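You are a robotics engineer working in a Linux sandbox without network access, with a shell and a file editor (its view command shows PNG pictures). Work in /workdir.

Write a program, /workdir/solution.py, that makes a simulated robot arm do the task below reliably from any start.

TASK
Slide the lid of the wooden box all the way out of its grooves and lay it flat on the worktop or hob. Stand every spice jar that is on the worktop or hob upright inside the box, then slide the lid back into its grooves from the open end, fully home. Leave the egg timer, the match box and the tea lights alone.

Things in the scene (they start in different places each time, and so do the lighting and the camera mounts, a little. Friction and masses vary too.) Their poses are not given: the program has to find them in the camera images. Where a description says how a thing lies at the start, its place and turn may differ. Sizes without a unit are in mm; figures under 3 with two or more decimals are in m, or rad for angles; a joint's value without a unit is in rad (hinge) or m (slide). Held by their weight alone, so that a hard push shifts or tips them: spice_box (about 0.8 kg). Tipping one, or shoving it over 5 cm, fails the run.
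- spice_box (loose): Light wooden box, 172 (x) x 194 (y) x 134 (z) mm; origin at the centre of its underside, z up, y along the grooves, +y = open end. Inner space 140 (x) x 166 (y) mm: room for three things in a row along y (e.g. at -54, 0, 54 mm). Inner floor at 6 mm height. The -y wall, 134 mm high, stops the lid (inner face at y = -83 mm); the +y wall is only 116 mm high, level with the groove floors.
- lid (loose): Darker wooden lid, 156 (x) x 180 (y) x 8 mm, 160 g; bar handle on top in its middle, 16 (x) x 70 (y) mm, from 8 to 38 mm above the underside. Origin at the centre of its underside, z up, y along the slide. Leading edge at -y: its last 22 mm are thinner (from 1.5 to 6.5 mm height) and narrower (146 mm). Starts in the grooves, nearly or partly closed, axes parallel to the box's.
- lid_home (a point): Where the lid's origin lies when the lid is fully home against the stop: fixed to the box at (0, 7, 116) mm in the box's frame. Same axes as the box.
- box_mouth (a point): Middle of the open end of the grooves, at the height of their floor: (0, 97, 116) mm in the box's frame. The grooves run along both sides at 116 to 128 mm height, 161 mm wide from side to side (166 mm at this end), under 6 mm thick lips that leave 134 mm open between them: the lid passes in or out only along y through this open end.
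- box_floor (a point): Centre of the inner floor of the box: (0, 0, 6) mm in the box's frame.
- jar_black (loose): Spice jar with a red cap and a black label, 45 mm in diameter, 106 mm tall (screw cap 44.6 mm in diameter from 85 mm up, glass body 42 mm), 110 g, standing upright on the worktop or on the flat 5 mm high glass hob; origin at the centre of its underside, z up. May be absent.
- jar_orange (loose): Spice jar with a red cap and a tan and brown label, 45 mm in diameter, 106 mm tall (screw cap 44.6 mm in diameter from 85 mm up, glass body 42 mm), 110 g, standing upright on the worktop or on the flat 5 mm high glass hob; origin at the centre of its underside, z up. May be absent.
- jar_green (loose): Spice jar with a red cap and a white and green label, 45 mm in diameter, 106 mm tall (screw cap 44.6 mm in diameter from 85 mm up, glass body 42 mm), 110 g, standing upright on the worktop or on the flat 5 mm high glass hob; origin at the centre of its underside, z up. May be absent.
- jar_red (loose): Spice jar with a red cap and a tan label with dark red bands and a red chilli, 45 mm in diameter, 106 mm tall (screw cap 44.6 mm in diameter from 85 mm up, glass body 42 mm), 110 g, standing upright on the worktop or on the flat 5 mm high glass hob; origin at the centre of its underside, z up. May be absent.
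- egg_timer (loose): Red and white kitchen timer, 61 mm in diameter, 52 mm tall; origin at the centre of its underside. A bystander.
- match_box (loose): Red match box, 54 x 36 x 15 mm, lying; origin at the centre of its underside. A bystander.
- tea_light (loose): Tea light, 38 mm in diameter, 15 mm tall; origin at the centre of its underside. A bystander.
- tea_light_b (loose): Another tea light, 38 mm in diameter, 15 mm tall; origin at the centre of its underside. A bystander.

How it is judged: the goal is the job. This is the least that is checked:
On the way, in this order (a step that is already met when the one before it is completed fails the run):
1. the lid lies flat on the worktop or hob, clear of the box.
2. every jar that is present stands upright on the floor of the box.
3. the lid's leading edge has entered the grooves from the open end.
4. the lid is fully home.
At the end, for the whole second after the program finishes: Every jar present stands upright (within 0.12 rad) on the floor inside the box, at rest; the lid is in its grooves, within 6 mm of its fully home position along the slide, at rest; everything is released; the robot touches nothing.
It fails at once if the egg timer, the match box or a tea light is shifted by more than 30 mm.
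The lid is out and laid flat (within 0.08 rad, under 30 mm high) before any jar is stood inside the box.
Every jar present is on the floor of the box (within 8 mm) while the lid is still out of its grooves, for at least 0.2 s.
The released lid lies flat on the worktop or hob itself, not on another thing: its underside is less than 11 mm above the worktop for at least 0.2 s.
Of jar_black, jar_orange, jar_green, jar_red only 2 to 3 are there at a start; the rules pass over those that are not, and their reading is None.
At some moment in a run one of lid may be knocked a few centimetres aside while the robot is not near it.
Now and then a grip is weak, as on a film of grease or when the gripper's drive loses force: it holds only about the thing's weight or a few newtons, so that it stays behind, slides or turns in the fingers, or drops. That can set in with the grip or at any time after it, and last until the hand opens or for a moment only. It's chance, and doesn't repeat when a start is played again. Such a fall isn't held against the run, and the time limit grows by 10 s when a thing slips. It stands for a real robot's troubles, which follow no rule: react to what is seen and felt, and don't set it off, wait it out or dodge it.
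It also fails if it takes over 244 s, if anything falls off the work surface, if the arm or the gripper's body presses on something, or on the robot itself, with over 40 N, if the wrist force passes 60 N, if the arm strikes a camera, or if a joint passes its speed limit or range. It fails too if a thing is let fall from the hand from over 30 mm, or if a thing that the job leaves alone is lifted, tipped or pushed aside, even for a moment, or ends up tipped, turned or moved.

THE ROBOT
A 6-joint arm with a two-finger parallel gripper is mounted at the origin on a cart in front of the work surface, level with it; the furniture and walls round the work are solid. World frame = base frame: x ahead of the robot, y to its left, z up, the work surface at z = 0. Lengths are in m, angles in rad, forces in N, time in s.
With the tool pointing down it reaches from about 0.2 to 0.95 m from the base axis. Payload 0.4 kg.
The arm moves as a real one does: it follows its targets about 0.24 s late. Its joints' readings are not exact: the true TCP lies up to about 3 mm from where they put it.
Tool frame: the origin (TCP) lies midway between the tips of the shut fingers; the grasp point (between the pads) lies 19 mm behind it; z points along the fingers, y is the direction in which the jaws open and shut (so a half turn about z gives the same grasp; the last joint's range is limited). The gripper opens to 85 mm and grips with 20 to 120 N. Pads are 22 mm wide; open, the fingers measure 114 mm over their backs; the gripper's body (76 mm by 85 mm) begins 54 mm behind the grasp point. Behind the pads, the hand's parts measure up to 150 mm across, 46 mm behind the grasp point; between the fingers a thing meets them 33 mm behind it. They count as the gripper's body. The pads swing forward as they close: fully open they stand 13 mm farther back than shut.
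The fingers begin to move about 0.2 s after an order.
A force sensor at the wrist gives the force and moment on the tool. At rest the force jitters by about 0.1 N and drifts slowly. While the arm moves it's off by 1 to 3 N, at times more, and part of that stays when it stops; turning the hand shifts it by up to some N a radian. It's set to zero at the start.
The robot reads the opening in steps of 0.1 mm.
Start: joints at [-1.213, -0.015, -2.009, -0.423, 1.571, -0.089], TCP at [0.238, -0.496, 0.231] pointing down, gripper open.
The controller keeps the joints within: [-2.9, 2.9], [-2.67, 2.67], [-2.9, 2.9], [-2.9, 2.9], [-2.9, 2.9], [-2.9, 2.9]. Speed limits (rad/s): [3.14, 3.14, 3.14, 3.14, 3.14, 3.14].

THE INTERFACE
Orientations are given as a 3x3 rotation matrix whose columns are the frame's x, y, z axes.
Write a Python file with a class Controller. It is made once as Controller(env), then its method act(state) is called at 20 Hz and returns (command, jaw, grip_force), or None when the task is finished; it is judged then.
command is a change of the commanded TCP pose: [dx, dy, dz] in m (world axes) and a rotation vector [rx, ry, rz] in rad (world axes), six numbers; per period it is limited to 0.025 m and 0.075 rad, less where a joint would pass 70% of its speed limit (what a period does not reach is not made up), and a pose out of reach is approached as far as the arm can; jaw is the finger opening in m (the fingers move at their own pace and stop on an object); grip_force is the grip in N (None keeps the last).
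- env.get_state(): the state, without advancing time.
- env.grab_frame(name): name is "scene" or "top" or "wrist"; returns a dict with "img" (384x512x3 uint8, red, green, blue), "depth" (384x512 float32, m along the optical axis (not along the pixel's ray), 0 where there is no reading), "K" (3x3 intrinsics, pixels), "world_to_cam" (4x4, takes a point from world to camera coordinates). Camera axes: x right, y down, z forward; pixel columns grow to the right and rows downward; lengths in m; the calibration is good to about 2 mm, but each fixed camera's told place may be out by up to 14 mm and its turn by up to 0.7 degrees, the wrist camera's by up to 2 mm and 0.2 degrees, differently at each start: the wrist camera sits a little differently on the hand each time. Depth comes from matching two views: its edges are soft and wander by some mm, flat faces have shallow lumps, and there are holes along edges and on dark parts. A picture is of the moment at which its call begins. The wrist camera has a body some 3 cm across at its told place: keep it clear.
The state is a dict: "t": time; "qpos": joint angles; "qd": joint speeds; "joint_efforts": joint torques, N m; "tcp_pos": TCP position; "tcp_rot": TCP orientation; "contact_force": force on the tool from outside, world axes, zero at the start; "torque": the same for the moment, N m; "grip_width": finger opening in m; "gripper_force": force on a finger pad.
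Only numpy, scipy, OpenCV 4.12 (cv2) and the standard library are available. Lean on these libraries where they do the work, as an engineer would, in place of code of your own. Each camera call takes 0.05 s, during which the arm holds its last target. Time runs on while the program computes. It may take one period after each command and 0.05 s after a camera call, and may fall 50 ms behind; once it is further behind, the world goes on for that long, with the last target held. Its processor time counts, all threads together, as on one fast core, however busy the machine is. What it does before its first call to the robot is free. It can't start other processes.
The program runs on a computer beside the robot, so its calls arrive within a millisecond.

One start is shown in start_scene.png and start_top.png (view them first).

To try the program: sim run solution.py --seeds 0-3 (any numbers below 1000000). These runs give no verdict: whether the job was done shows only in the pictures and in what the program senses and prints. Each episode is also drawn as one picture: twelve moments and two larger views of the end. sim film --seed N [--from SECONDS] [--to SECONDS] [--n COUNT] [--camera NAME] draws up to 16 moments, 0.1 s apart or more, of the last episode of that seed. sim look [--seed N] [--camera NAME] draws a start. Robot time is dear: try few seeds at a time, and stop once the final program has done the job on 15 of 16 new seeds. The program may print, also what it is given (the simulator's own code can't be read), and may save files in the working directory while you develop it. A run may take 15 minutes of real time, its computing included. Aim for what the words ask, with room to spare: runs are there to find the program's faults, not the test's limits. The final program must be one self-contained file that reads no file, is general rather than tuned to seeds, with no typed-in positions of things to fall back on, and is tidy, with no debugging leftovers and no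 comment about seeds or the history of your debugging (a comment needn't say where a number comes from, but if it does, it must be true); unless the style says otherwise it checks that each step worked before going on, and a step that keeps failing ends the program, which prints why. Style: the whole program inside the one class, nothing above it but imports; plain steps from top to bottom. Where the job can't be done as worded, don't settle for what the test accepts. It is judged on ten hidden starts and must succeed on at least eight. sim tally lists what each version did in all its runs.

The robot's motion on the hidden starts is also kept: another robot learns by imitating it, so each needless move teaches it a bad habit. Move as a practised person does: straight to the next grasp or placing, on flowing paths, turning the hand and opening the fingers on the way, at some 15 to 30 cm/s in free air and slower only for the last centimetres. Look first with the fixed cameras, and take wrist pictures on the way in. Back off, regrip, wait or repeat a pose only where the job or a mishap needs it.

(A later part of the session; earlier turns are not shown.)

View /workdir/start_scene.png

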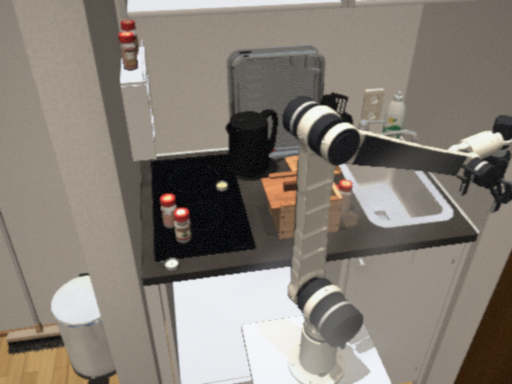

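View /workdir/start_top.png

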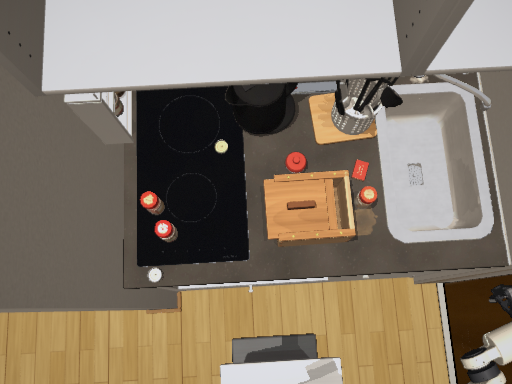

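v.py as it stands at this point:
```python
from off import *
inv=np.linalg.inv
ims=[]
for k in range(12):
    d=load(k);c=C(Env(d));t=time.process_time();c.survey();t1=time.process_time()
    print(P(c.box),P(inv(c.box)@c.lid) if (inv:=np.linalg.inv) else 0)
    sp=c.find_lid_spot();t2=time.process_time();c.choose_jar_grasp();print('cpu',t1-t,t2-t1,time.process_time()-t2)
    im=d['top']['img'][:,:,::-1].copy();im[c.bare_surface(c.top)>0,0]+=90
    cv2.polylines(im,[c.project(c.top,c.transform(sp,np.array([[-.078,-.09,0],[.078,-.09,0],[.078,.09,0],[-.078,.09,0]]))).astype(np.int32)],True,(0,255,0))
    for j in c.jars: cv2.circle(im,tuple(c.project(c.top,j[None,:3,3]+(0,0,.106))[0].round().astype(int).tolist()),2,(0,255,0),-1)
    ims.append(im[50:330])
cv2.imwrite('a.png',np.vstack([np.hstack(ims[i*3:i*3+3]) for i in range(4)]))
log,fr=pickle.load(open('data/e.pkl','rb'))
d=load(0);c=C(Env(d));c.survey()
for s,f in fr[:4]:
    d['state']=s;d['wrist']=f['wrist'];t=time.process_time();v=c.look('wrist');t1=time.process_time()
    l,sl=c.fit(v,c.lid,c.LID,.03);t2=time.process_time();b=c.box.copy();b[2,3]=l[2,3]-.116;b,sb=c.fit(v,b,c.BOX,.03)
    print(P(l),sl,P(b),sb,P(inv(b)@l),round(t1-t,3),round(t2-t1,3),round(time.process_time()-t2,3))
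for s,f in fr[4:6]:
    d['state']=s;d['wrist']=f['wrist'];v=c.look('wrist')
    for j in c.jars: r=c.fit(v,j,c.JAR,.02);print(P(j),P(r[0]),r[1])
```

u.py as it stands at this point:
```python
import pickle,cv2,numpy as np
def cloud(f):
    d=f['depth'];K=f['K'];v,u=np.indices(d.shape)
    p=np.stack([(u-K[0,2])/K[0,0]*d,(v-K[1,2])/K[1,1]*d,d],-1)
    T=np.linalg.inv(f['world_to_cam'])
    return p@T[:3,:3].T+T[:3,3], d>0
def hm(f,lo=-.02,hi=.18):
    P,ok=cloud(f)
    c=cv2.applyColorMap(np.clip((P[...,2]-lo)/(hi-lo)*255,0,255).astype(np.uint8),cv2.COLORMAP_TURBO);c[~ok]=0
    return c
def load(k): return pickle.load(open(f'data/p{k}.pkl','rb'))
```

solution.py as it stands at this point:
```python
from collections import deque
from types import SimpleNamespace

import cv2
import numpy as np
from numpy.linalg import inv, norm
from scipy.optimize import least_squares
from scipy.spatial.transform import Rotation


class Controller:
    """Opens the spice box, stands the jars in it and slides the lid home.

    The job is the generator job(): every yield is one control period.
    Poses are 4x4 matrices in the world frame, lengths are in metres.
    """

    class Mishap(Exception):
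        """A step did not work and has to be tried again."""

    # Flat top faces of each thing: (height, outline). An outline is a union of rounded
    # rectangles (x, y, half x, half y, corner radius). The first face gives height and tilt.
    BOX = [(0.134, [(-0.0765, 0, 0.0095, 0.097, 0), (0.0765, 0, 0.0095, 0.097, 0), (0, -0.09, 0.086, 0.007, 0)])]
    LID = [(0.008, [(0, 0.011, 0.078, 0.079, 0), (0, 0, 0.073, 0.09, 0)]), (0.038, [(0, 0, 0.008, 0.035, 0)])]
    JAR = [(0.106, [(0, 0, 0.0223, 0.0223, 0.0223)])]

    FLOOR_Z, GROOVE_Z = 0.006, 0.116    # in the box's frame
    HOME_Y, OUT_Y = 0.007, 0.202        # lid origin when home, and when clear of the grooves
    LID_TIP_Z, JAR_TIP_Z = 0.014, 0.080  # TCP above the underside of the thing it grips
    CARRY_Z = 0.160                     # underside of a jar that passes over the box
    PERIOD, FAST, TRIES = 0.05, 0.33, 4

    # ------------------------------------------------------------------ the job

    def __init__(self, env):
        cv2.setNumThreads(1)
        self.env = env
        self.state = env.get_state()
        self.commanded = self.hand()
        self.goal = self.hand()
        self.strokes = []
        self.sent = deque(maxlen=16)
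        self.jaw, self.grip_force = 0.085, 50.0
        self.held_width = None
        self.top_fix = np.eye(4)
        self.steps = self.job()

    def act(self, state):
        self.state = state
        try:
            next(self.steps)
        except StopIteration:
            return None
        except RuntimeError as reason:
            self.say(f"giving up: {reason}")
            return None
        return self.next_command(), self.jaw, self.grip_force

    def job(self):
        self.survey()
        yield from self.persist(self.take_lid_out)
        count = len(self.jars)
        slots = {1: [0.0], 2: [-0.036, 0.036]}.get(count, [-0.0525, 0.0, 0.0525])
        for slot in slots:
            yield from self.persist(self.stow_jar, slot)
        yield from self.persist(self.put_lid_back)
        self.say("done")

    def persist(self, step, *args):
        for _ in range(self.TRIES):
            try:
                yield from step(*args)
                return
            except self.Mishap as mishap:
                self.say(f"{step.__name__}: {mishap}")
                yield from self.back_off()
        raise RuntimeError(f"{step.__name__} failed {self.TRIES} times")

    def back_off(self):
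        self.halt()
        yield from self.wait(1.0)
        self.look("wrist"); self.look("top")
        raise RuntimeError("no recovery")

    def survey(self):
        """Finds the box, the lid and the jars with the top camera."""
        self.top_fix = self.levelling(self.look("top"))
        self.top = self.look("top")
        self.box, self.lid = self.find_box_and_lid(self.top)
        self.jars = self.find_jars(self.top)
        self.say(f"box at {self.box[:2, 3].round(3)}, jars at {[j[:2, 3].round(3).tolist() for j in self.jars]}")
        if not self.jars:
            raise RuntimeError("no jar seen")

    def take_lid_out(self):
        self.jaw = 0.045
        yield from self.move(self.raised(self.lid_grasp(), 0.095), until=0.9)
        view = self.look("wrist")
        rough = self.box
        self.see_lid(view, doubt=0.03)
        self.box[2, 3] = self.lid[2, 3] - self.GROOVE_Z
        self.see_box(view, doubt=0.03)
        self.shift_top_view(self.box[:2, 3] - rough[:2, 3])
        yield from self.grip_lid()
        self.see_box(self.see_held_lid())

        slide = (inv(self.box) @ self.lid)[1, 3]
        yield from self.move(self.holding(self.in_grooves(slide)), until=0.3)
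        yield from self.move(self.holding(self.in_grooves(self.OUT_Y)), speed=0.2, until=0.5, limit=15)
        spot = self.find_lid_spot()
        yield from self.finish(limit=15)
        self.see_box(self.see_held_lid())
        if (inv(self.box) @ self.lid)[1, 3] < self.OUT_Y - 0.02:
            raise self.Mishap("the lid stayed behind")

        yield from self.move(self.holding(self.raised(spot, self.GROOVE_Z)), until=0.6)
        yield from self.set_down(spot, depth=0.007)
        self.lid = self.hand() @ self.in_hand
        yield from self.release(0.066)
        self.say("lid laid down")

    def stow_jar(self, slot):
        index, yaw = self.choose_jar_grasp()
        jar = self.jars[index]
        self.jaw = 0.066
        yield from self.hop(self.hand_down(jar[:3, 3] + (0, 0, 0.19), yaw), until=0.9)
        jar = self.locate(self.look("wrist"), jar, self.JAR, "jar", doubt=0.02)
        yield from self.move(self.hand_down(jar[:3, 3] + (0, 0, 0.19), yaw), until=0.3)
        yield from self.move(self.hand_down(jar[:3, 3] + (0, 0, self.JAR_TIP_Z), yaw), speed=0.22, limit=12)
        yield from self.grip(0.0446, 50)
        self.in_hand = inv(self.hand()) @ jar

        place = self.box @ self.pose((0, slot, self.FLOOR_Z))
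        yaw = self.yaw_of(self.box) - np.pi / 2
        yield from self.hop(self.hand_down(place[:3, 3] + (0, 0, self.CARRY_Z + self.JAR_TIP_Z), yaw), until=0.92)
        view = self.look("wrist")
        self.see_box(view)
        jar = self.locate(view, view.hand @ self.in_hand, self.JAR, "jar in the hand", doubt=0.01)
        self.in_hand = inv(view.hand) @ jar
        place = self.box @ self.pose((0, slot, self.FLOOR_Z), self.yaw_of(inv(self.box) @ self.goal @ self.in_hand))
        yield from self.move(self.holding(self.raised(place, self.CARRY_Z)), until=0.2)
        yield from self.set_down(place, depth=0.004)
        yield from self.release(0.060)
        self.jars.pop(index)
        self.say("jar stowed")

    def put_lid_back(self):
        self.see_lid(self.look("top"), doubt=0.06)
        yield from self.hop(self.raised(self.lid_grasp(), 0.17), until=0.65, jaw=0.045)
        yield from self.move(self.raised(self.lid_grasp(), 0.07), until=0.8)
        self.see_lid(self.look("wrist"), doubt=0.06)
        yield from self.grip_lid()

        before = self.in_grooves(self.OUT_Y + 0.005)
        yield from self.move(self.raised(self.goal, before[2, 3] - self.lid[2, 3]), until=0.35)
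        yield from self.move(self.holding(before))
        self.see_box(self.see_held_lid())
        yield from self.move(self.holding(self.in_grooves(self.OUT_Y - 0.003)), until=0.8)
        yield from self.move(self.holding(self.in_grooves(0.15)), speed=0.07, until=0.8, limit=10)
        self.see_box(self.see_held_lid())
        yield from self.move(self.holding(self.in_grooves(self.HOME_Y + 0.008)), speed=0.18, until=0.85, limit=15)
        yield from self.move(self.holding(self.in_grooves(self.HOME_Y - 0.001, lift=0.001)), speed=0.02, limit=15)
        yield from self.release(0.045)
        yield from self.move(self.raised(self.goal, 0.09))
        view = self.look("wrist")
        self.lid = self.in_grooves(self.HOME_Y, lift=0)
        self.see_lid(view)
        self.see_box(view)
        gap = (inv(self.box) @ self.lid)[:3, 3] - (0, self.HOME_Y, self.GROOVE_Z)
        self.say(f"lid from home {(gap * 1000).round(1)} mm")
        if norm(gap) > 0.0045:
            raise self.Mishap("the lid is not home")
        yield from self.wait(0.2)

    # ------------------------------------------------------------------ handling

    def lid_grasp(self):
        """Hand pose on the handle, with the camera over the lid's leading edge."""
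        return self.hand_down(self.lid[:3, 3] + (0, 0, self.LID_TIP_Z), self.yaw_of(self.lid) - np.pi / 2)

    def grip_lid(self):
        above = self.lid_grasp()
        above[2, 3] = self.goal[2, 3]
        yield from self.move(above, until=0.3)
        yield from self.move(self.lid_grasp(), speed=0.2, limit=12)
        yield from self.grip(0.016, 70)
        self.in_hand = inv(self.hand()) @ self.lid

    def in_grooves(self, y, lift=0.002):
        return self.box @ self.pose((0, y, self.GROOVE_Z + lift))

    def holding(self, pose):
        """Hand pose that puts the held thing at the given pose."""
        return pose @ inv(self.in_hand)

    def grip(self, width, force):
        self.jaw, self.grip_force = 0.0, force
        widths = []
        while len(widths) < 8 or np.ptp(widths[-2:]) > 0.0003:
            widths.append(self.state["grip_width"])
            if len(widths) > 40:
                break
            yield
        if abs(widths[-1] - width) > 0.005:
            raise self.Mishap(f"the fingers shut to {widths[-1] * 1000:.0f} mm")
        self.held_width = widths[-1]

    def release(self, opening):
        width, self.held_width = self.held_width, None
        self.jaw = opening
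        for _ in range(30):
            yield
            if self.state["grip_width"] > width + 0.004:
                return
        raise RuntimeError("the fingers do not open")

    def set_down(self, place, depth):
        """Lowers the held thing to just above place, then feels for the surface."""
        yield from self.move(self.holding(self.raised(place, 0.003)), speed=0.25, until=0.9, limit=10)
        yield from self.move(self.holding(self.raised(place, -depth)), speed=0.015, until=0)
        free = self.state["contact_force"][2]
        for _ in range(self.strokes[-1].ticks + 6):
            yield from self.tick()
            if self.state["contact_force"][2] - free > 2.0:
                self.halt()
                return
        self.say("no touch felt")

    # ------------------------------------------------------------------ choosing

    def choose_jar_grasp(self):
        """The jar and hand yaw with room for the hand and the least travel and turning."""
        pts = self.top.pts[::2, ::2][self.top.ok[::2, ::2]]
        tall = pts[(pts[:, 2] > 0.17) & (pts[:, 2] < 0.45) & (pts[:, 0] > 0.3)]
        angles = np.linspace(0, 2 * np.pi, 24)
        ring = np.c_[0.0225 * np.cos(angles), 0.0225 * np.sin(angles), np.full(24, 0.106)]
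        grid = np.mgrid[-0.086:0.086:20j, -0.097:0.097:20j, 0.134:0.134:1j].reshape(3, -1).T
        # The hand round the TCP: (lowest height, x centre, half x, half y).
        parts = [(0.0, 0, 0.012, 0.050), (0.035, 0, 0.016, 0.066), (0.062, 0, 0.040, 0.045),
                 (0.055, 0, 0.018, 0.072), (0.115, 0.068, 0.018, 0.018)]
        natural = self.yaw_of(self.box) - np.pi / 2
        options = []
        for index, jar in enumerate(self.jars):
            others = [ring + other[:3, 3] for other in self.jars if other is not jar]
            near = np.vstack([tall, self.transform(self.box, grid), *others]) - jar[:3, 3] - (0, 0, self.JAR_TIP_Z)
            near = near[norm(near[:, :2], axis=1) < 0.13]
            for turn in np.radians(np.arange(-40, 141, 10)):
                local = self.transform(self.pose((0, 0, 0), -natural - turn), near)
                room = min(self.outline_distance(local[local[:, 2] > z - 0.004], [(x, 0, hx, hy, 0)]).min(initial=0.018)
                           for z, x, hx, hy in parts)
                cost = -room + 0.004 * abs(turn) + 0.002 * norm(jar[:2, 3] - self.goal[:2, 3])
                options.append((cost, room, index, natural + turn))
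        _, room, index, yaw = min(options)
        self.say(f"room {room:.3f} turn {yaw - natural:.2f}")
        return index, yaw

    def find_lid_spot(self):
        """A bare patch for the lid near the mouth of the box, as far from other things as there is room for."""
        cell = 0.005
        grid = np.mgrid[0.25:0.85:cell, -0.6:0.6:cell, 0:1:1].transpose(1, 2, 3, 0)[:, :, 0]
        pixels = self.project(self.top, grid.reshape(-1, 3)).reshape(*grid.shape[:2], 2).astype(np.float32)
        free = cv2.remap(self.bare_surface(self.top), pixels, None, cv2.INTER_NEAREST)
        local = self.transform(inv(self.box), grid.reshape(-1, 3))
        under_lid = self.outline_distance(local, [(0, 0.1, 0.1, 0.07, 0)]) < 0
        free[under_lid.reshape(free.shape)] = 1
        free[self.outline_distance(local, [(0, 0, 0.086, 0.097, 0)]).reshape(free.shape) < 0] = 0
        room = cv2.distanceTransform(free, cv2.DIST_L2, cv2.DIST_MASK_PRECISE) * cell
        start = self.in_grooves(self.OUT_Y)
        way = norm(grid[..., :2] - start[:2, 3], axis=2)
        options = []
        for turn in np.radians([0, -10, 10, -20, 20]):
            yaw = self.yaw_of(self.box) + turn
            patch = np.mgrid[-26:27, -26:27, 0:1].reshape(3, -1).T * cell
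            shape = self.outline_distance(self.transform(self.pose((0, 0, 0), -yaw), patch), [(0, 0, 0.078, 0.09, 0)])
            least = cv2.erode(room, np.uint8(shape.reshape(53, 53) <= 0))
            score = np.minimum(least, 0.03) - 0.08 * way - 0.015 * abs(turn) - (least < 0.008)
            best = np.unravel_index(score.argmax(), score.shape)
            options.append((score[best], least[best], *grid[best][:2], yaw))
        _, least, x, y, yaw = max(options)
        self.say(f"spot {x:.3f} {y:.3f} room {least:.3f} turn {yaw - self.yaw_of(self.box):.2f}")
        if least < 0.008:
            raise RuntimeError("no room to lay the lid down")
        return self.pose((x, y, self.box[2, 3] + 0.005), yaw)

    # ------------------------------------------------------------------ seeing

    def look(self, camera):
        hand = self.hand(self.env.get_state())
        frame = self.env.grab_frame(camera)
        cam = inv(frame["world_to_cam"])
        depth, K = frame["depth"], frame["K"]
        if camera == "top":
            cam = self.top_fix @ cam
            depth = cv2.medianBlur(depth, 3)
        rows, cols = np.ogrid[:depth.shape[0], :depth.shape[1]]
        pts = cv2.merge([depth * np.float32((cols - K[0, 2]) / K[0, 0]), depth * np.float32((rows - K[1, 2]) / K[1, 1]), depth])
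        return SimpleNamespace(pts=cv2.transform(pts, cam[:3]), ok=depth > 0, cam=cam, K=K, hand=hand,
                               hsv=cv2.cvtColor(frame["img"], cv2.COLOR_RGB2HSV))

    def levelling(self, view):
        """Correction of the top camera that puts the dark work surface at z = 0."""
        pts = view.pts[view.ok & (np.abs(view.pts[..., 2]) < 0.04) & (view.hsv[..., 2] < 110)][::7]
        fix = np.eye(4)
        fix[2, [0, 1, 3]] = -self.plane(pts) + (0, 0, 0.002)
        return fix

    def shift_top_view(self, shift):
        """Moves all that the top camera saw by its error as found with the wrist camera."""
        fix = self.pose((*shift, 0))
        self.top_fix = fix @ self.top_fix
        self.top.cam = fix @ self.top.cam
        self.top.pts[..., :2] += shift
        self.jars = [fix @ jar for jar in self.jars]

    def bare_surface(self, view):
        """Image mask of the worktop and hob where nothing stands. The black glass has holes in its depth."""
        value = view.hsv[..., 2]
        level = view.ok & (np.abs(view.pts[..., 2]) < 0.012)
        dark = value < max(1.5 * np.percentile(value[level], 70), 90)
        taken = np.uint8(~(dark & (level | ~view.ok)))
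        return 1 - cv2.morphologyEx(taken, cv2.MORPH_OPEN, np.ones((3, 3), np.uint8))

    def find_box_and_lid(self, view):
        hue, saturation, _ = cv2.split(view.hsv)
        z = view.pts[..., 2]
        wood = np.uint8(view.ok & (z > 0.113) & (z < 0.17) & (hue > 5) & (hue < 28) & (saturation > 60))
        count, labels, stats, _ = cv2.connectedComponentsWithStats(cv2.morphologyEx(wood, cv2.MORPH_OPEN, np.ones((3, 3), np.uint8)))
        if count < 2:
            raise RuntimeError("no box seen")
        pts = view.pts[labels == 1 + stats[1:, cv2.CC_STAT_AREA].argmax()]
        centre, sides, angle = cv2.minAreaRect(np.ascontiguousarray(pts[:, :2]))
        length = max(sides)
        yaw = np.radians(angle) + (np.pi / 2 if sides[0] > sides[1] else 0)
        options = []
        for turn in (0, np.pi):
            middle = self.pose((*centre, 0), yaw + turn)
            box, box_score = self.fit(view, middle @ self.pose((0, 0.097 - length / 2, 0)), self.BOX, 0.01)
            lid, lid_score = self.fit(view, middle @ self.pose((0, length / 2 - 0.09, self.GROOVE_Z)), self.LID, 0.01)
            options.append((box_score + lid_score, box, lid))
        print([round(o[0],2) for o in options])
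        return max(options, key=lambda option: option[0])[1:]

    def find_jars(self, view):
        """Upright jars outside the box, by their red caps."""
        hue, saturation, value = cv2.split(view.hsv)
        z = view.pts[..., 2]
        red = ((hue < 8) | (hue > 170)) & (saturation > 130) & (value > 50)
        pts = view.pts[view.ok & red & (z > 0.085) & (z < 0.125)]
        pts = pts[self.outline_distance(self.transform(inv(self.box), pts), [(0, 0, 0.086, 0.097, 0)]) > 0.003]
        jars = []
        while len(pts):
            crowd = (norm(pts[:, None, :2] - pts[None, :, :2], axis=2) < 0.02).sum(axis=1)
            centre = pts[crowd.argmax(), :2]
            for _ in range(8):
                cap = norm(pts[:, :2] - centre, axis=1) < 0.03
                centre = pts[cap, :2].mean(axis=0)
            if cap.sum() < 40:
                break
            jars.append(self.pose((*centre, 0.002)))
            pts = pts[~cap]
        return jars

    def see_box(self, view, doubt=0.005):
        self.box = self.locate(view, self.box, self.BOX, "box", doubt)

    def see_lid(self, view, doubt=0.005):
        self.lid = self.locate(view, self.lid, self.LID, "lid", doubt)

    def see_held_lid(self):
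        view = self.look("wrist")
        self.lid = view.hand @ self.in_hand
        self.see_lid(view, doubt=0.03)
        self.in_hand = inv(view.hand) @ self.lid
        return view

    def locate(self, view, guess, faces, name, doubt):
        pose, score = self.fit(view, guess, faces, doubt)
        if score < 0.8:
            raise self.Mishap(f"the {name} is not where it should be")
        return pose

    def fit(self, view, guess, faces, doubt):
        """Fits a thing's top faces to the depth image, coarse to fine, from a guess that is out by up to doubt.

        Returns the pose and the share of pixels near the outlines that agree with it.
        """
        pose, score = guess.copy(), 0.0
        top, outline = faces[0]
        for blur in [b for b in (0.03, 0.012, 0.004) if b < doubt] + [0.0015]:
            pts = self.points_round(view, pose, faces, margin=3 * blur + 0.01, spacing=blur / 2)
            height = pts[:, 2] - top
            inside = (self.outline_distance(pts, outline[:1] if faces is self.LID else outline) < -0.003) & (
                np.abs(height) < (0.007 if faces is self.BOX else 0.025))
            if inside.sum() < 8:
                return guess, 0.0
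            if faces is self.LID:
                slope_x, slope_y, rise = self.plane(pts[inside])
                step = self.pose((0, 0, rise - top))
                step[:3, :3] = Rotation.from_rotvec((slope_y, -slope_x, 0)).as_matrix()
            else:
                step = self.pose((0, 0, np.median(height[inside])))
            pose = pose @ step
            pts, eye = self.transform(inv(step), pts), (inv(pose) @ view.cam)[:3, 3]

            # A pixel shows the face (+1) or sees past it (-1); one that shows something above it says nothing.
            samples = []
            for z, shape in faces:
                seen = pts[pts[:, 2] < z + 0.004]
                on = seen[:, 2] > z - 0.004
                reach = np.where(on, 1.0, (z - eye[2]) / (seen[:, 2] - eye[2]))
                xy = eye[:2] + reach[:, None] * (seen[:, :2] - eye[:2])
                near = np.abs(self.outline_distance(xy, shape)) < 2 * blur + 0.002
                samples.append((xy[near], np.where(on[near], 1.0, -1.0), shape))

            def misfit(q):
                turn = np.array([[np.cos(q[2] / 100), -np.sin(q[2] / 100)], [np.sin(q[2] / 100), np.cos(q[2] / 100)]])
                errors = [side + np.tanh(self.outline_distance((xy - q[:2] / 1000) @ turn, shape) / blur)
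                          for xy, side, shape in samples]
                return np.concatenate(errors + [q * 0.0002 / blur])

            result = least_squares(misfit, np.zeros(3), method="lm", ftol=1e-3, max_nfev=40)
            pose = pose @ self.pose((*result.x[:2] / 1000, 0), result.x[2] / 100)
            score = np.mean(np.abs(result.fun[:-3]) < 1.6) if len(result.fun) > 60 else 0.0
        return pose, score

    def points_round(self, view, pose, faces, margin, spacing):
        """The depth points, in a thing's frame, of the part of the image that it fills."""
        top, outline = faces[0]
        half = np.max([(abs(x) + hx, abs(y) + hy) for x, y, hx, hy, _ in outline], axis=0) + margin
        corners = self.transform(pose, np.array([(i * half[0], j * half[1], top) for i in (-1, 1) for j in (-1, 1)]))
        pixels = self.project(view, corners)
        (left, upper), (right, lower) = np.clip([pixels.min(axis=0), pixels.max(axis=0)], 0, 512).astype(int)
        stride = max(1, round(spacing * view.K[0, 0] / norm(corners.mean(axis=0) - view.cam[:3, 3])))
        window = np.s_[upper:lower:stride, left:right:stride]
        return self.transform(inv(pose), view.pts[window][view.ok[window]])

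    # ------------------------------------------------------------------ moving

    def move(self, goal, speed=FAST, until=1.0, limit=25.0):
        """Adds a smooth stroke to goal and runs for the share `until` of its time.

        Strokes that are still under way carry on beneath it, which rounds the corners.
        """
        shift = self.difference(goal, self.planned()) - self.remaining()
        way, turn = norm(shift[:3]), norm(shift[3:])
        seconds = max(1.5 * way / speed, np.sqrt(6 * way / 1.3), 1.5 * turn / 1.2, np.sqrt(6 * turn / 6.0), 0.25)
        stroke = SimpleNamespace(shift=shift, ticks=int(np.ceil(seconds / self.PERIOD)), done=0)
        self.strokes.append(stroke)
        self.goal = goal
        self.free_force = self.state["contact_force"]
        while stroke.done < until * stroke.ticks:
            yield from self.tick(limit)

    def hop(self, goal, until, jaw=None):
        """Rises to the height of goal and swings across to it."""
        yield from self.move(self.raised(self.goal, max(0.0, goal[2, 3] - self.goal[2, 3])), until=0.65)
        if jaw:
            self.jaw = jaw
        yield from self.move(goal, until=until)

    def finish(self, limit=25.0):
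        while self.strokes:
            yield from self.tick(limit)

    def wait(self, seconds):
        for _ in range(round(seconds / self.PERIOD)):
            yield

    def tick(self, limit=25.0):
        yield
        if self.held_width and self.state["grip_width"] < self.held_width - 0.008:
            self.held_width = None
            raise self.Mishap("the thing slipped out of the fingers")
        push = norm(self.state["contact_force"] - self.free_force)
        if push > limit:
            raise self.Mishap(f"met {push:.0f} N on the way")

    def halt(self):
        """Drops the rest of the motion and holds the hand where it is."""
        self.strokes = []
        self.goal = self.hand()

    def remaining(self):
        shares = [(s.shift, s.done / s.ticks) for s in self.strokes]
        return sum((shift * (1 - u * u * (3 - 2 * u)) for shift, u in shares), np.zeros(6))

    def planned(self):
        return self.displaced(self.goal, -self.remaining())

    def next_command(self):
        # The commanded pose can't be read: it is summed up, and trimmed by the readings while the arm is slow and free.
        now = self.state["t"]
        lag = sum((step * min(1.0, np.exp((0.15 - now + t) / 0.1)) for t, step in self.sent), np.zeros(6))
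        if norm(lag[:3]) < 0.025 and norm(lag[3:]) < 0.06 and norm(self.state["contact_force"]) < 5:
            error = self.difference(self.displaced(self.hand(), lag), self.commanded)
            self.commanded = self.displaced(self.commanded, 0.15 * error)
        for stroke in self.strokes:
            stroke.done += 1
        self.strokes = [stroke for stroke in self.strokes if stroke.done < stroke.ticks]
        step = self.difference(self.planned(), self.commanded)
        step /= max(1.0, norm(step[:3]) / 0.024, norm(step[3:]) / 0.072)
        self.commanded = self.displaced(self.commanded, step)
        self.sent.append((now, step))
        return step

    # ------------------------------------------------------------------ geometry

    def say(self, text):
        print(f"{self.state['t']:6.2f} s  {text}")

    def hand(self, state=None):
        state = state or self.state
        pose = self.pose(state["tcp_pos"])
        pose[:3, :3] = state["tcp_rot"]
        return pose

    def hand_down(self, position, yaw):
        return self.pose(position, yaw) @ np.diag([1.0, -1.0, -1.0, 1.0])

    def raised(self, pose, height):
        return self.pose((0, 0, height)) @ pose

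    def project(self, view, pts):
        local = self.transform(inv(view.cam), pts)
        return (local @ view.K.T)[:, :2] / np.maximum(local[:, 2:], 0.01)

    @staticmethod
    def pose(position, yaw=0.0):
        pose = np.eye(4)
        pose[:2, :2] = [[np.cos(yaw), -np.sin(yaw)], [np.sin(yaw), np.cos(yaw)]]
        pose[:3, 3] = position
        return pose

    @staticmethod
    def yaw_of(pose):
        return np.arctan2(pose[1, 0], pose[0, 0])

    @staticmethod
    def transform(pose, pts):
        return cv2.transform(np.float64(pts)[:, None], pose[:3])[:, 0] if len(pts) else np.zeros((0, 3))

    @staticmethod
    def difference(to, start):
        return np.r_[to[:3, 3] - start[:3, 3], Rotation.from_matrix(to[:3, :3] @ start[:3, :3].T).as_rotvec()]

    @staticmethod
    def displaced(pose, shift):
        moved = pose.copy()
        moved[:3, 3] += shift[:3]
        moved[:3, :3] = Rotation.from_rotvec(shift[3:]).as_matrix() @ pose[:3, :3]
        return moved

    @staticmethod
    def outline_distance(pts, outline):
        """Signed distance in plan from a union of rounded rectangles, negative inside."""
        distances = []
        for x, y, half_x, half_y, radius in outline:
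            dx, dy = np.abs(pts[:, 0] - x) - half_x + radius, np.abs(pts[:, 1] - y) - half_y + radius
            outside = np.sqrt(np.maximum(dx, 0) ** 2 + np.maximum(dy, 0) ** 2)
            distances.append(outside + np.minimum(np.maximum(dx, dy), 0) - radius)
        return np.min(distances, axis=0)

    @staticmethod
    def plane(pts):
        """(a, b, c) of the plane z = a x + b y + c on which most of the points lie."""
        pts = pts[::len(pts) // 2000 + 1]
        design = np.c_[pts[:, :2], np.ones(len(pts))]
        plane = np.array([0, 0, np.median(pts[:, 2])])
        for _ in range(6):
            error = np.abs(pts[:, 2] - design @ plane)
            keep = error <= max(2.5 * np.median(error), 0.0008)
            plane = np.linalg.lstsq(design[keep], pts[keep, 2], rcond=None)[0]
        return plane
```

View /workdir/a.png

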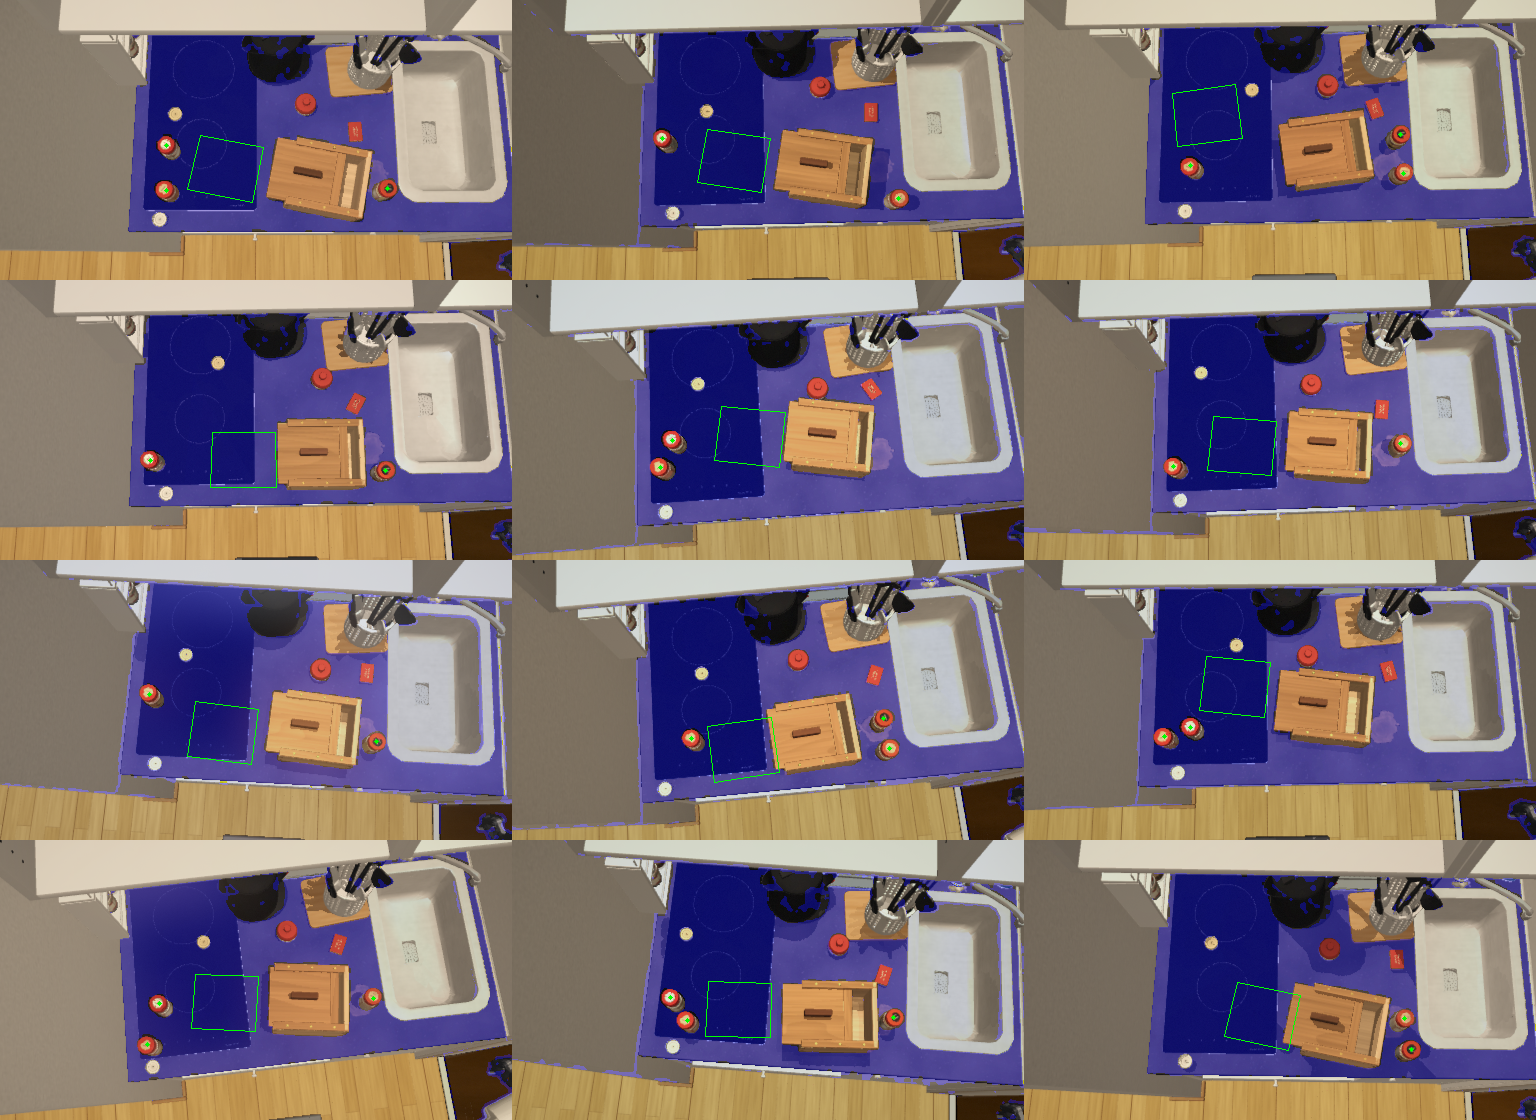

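```bash
cd /workdir; python3 - <<'E'
s=open('solution.py').read()
a=s.index("        options = []\n        for turn in (0, np.pi):"); b=s.index("    def find_jars")
s=s[:a]+'''        middle = self.pose((*centre, 0), yaw)
        handle = pts[np.argsort(pts[:, 2])[-100:]]
        if self.transform(inv(middle), handle)[:, 1].mean() < 0:  # the handle is nearer the open end
            middle = self.pose((*centre, 0), yaw + np.pi)
        box, _ = self.fit(view, middle @ self.pose((0, 0.097 - length / 2, 0)), self.BOX, 0.01)
        lid, _ = self.fit(view, middle @ self.pose((0, length / 2 - 0.09, self.GROOVE_Z)), self.LID, 0.01)
        return box, box @ self.pose((0, (inv(box) @ lid)[1, 3], self.GROOVE_Z))

'''+s[b:]
open('solution.py','w').write(s)
E
python3 v.py | grep -v cpu
```

```text
  0.20 s  box at [ 0.497 -0.117], jars at [[0.469, -0.266], [0.47, 0.295], [0.587, 0.297]]
[ 496.85 -117.42   -0.31    0.      0.    -12.44] [  0.    57.88 116.     0.     0.    -0.  ]
  0.20 s  spot 0.535 0.095 room 0.030 turn 0.00
  0.20 s  room 0.018 turn 0.00
  0.20 s  box at [ 0.507 -0.103], jars at [[0.595, 0.333], [0.423, -0.273]]
[ 507.41 -103.26   -0.91    0.      0.    -10.22] [  0.    46.39 116.     0.     0.     0.  ]
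  0.20 s  spot 0.540 0.110 room 0.030 turn 0.00
  0.20 s  room 0.018 turn 0.00
  0.20 s  box at [ 0.532 -0.066], jars at [[0.566, -0.252], [0.494, 0.289], [0.466, -0.253]]
[531.74 -66.42  -0.58   0.     0.     6.31] [  0.    31.14 116.     0.     0.     0.  ]
  0.20 s  spot 0.500 0.145 room 0.030 turn 0.00
  0.20 s  room 0.018 turn 0.00
  0.20 s  box at [ 0.487 -0.128], jars at [[0.442, -0.283], [0.476, 0.322]]
[ 486.88 -128.07   -0.31    0.      0.     -0.8 ] [  0.    32.73 116.     0.     0.    -0.  ]
  0.20 s  spot 0.485 0.085 room 0.030 turn 0.00
  0.20 s  room 0.018 turn 0.00
  0.20 s  box at [ 0.541 -0.117], jars at [[0.494, 0.327], [0.562, 0.296]]
[ 540.65 -116.61   -0.88    0.      0.    -10.59] [  0.    29.24 116.     0.     0.    -0.  ]
  0.20 s  spot 0.575 0.100 room 0.034 turn 0.00
  0.20 s  room 0.018 turn 0.52
  0.20 s  box at [ 0.517 -0.085], jars at [[0.476, 0.332], [0.513, -0.264]]
[517.37 -84.6   -0.16   0.     0.    -6.5 ] [  0.   31.8 116.    0.    0.    0. ]
  0.20 s  spot 0.535 0.130 room 0.030 turn 0.00
  0.20 s  room 0.018 turn 0.00
  0.20 s  box at [ 0.504 -0.126], jars at [[0.566, 0.325], [0.479, -0.274]]
[ 504.28 -126.33    0.37    0.      0.     -3.42] [  0.    41.88 116.     0.     0.    -0.  ]
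  0.20 s  spot 0.515 0.090 room 0.030 turn 0.00
  0.20 s  room 0.018 turn 0.00
  0.20 s  box at [ 0.492 -0.08 ], jars at [[0.511, -0.256], [0.508, 0.244], [0.433, -0.26]]
[492.13 -79.66  -0.94   0.     0.     2.76] [ -0.    32.55 116.     0.     0.    -0.  ]
  0.20 s  spot 0.480 0.120 room 0.015 turn 0.00
  0.20 s  room 0.018 turn 0.00
  0.20 s  box at [ 0.557 -0.101], jars at [[0.506, 0.261], [0.483, 0.326]]
[ 557.22 -101.4    -0.22    0.      0.     -6.26] [  0.    50.83 116.     0.     0.     0.  ]
  0.20 s  spot 0.575 0.115 room 0.030 turn 0.00
  0.20 s  room 0.018 turn 0.00
  0.20 s  box at [ 0.516 -0.1  ], jars at [[0.448, 0.335], [0.55, 0.297], [0.496, -0.263]]
[ 516.2  -100.35   -0.98    0.      0.     -9.75] [ -0.    19.05 116.     0.     0.     0.  ]
  0.20 s  spot 0.550 0.115 room 0.032 turn 0.00
  0.20 s  room 0.018 turn 0.00
  0.20 s  box at [ 0.512 -0.114], jars at [[0.516, -0.259], [0.471, 0.275], [0.527, 0.325]]
[ 512.23 -113.6     0.14    0.      0.      2.94] [  0.    53.79 116.     0.     0.    -0.  ]
  0.20 s  spot 0.495 0.100 room 0.030 turn 0.00
  0.20 s  room 0.018 turn 0.00
  0.20 s  box at [ 0.471 -0.11 ], jars at [[0.411, -0.275], [0.489, -0.262]]
[ 471.21 -109.72   -0.19    0.      0.    -11.03] [  0.    57.84 116.     0.     0.     0.  ]
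  0.20 s  spot 0.505 0.105 room 0.030 turn 0.00
  0.20 s  room 0.018 turn -0.35
  0.20 s  box at [ 0.497 -0.117], jars at [[0.469, -0.266], [0.47, 0.295], [0.587, 0.297]]
[498.81 -59.13 114.72   0.04   0.16 -10.83] 0.9667085427135679 [ 488.91 -113.46   -1.3     0.      0.    -10.56] 0.9694565648552161 [ -0.22  55.22 116.03   0.04   0.16  -0.28] 0.001 0.013 0.015
[498.93 -59.36 114.74  -0.02   0.19 -10.5 ] 0.9709493860437257 [ 489.17 -113.39   -1.25    0.      0.    -10.6 ] 0.970030349013657 [ -0.35  54.9  115.98  -0.02   0.19   0.1 ] 0.001 0.014 0.016
[500.2  -58.83 114.85  -0.02   0.16 -10.5 ] 0.9736590952471845 [ 489.85 -113.31   -1.13    0.      0.    -10.7 ] 0.977354820783551 [  0.05  55.45 115.98  -0.02   0.16   0.21] 0.001 0.017 0.03
[499.93 -58.9  114.9   -0.01   0.17 -10.57] 0.9796473943479388 [ 489.35 -115.58   -1.05    0.      0.    -10.51] 0.97539579192653 [  0.07  57.66 115.95  -0.01   0.17  -0.06] 0.011 0.062 0.081
[ 469.1  -266.47    2.      0.      0.      0.  ] [ 469.1  -266.47    2.      0.      0.      0.  ] 0.0
[469.65 294.98   2.     0.     0.     0.  ] [461.13 300.4    4.23   0.     0.     0.  ] 0.9705676243868255
[586.86 296.62   2.     0.     0.     0.  ] [575.4  302.38   4.16   0.     0.    -0.  ] 0.9758942457231726
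[ 469.1  -266.47    2.      0.      0.      0.  ] [ 469.1  -266.47    2.      0.      0.      0.  ] 0.0
[469.65 294.98   2.     0.     0.     0.  ] [460.78 299.35   4.28   0.     0.     0.  ] 0.9872217642209398
[586.86 296.62   2.     0.     0.     0.  ] [575.22 301.15   4.2    0.     0.     0.  ] 0.9861229113565562
```

```bash
cd /workdir; sed -i 's/np.minimum(least, 0.03) - 0.08 \* way/np.minimum(least, 0.055) - 0.12 * way/' solution.py
cat > hook.txt <<'E'

_C = Controller
import pickle, os, time
class _Env:
    def __init__(s, env): s.env=env; s.frames=[]
    def get_state(s): return s.env.get_state()
    def grab_frame(s, n):
        st=s.env.get_state(); f=s.env.grab_frame(n); s.frames.append((n,st,f)); return f
class Controller(_C):
    def __init__(s, env):
        s.log=[]; s.notes=[]; _C.__init__(s,_Env(env))
    def say(s,t): s.notes.append((s.state['t'],t)); _C.say(s,t)
    def fit(s,view,guess,faces,*a,**k):
        r=_C.fit(s,view,guess,faces,*a,**k)
        n={id(s.BOX):'box',id(s.LID):'lid'}.get(id(faces),'jar')
        P=lambda T:np.r_[T[:3,3]*1e3,np.degrees(Rotation.from_matrix(T[:3,:3]).as_euler('xyz'))].round(1).tolist()
        s.notes.append((s.state['t'],f'  fit#{len(s.env.frames)-1} {n} {P(r[0])} moved {P(inv(guess)@r[0])} {r[1]:.2f}'+(f' inbox {P(inv(s.box)@r[0])}' if hasattr(s,"box") and n!="box" else '')))
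        return r
    def act(s,st):
        try: r=_C.act(s,st)
        except Exception:
            import traceback; traceback.print_exc(file=__import__('sys').stdout); r=None
        s.log.append((st,s.commanded.copy(),s.jaw))
        if r is None:
            k=len(os.listdir('runs')); print('saved',k)
            pickle.dump((s.log,s.env.frames,s.notes),open(f'runs/{k}.pkl','wb'))
        return r
E
mkdir -p runs; cat > dev.sh <<'E'
cat solution.py hook.txt > dev.py; sim run dev.py --seeds $1
E
cat > show.py <<'E'
import sys
from u import *
np.set_printoptions(precision=1,suppress=True,linewidth=200)
log,fr,notes=pickle.load(open(f'runs/{sys.argv[1]}.pkl','rb'))
if len(sys.argv)==2:
    for t,n in notes: print(f'{t:.2f}',n)
elif sys.argv[2]=='f':
    ims=[np.vstack([fr[int(i)][2]['img'][:,:,::-1],hm(fr[int(i)][2])]) for i in sys.argv[3:]]
    cv2.imwrite('a.png',np.hstack(ims))
else:
    for st,c,j in log[::int(sys.argv[4]) if len(sys.argv)>4 else 1]:
        if float(sys.argv[2])<=st['t']<=float(sys.argv[3]): print(f"{st['t']:.2f}",st['tcp_pos']*1e3,(c[:3,3]-st['tcp_pos'])*1e3,st['contact_force'],f"w {st['grip_width']*1e3:.1f} gf {st['gripper_force']:.1f}",st['torque']*100)
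E
bash dev.sh 0-0; python3 show.py 0
```

```text
seed 0: ran (33.85 s)
  peaks (forces smoothed over 0.04 s; joint_speed as a share of its limit): {'wrist_N': 10.71, 'joint_speed': 0.35}
  printed:
      0.00 s  box at [ 0.497 -0.117], jars at [[0.469, -0.266], [0.47, 0.295], [0.587, 0.296]]
      4.45 s  spot 0.500 0.140 room 0.055 turn 0.17
      6.90 s  lid laid down
      6.90 s  room 0.018 turn 0.00
     14.10 s  jar stowed
     14.10 s  room 0.018 turn 0.00
     19.80 s  jar stowed
     19.80 s  room 0.018 turn 0.00
     27.45 s  jar stowed
     31.40 s  put_lid_back: the box is not where it should be
     32.45 s  giving up: no recovery
    saved 0
seed 0 drawn, picture: /workdir/pics/film_14_0.png
1 run
0.00   fit#1 box [496.7, -117.2, -0.5, 0.0, 0.0, -12.3] moved [-1.8, 4.5, -0.5, 0.0, 0.0, -0.7] 0.89
0.00   fit#1 lid [508.1, -60.5, 116.4, -0.0, 1.0, -13.4] moved [-2.0, -0.3, 0.4, -0.0, 1.0, -1.7] 0.75
0.00 box at [ 0.497 -0.117], jars at [[0.469, -0.266], [0.47, 0.295], [0.587, 0.296]]
2.25   fit#2 lid [499.4, -58.9, 114.8, -0.0, 0.2, -10.4] moved [-9.8, -0.2, -0.7, -0.0, 0.2, 2.0] 0.98 inbox [-9.8, 57.6, 115.3, -0.0, 0.2, 2.0]
2.25   fit#2 box [489.2, -113.0, -1.2, 0.0, 0.0, -10.5] moved [-8.2, 2.5, 0.0, 0.0, 0.0, 1.9] 0.98
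3.70   fit#3 lid [500.3, -58.7, 115.0, 0.0, 0.1, -10.4] moved [0.8, 0.4, 0.2, 0.1, -0.0, -0.1] 0.98 inbox [1.0, 55.5, 116.2, 0.0, 0.1, 0.1]
3.70   fit#3 box [490.9, -107.3, -1.0, 0.0, 0.0, -10.5] moved [0.6, 5.9, 0.2, 0.0, 0.0, -0.0] 0.98
4.45 spot 0.500 0.140 room 0.055 turn 0.17
5.00   fit#4 lid [521.4, 70.2, 114.3, -3.6, 0.1, -10.3] moved [0.2, -5.1, 0.3, -3.9, -0.3, 0.0] 0.97 inbox [-2.4, 180.1, 115.3, -3.6, 0.1, 0.2]
5.00   fit#4 box [491.0, -114.2, -0.9, 0.0, 0.0, -10.5] moved [1.3, -6.8, 0.1, 0.0, 0.0, -0.0] 0.99
6.90 lid laid down
6.90 room 0.018 turn 0.00
8.35   fit#5 jar [460.9, 300.2, 4.1, 0.0, 0.0, -0.0] moved [-1.3, 0.8, 2.1, 0.0, 0.0, -0.0] 0.98 inbox [-105.2, 402.0, 5.0, 0.0, 0.0, 10.5]
12.35   fit#6 box [489.0, -113.4, -1.2, 0.0, 0.0, -10.4] moved [-2.1, 0.5, -0.3, 0.0, 0.0, 0.1] 0.97
12.35   fit#6 jar [474.3, -126.0, 159.3, -0.4, 0.8, -0.2] moved [0.7, 1.3, 0.3, -0.0, 0.0, -0.0] 0.96 inbox [-12.2, -15.1, 160.5, -0.4, 0.8, 10.3]
14.10 jar stowed
14.10 room 0.018 turn 0.00
15.25   fit#7 jar [465.3, -267.0, -0.9, 0.0, 0.0, 0.0] moved [3.7, -4.8, -2.9, 0.0, 0.0, 0.0] 0.95 inbox [4.5, -155.3, 0.4, 0.0, 0.0, 10.4]
18.05   fit#8 box [489.0, -113.9, -1.2, 0.0, 0.0, -10.7] moved [0.1, -0.6, 0.0, 0.0, 0.0, -0.3] 0.98
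18.05   fit#8 jar [481.5, -153.3, 159.0, 0.3, 0.5, -0.2] moved [0.4, -1.1, 0.3, 0.0, 0.0, -0.0] 0.96 inbox [-0.0, -40.1, 160.2, 0.3, 0.5, 10.6]
19.80 jar stowed
19.80 room 0.018 turn 0.00
22.10   fit#9 jar [576.2, 301.0, 4.3, 0.0, 0.0, 0.0] moved [-3.6, 0.5, 2.3, 0.0, 0.0, 0.0] 0.98 inbox [8.3, 423.9, 5.5, 0.0, 0.0, 10.7]
25.70   fit#10 box [489.6, -116.4, -1.1, 0.0, 0.0, -10.5] moved [1.1, -2.3, 0.1, 0.0, 0.0, 0.3] 0.97
25.70   fit#10 jar [506.1, -26.1, 161.5, -0.5, 0.4, 0.2] moved [0.9, 0.9, 0.3, -0.0, 0.0, 0.0] 0.96 inbox [-0.2, 91.8, 162.6, -0.5, 0.4, 10.6]
27.45 jar stowed
27.45   fit#11 lid [504.1, 144.3, 4.4, -0.6, 0.0, -2.2] moved [3.5, 3.7, 0.3, -0.6, 0.1, -1.7] 0.85 inbox [-33.2, 259.0, 5.6, -0.6, 0.0, 8.3]
29.25   fit#12 lid [501.6, 140.5, 3.9, -0.1, 0.1, -0.9] moved [-2.3, -3.9, -0.6, 0.4, 0.1, 1.3] 0.99 inbox [-34.9, 254.8, 5.0, -0.1, 0.1, 9.6]
31.40   fit#13 lid [515.3, 108.7, 97.0, -0.0, 0.2, -6.7] moved [-0.2, 0.9, 0.1, 0.1, -0.2, 0.0] 0.98 inbox [-15.7, 226.0, 98.2, -0.0, 0.2, 3.8]
31.40   fit#13 box [489.6, -116.4, -1.1, 0.0, 0.0, -10.5] moved [0.0, -0.0, 0.0, 0.0, 0.0, 0.0] 0.00
31.40 put_lid_back: the box is not where it should be
32.45 giving up: no recovery
```

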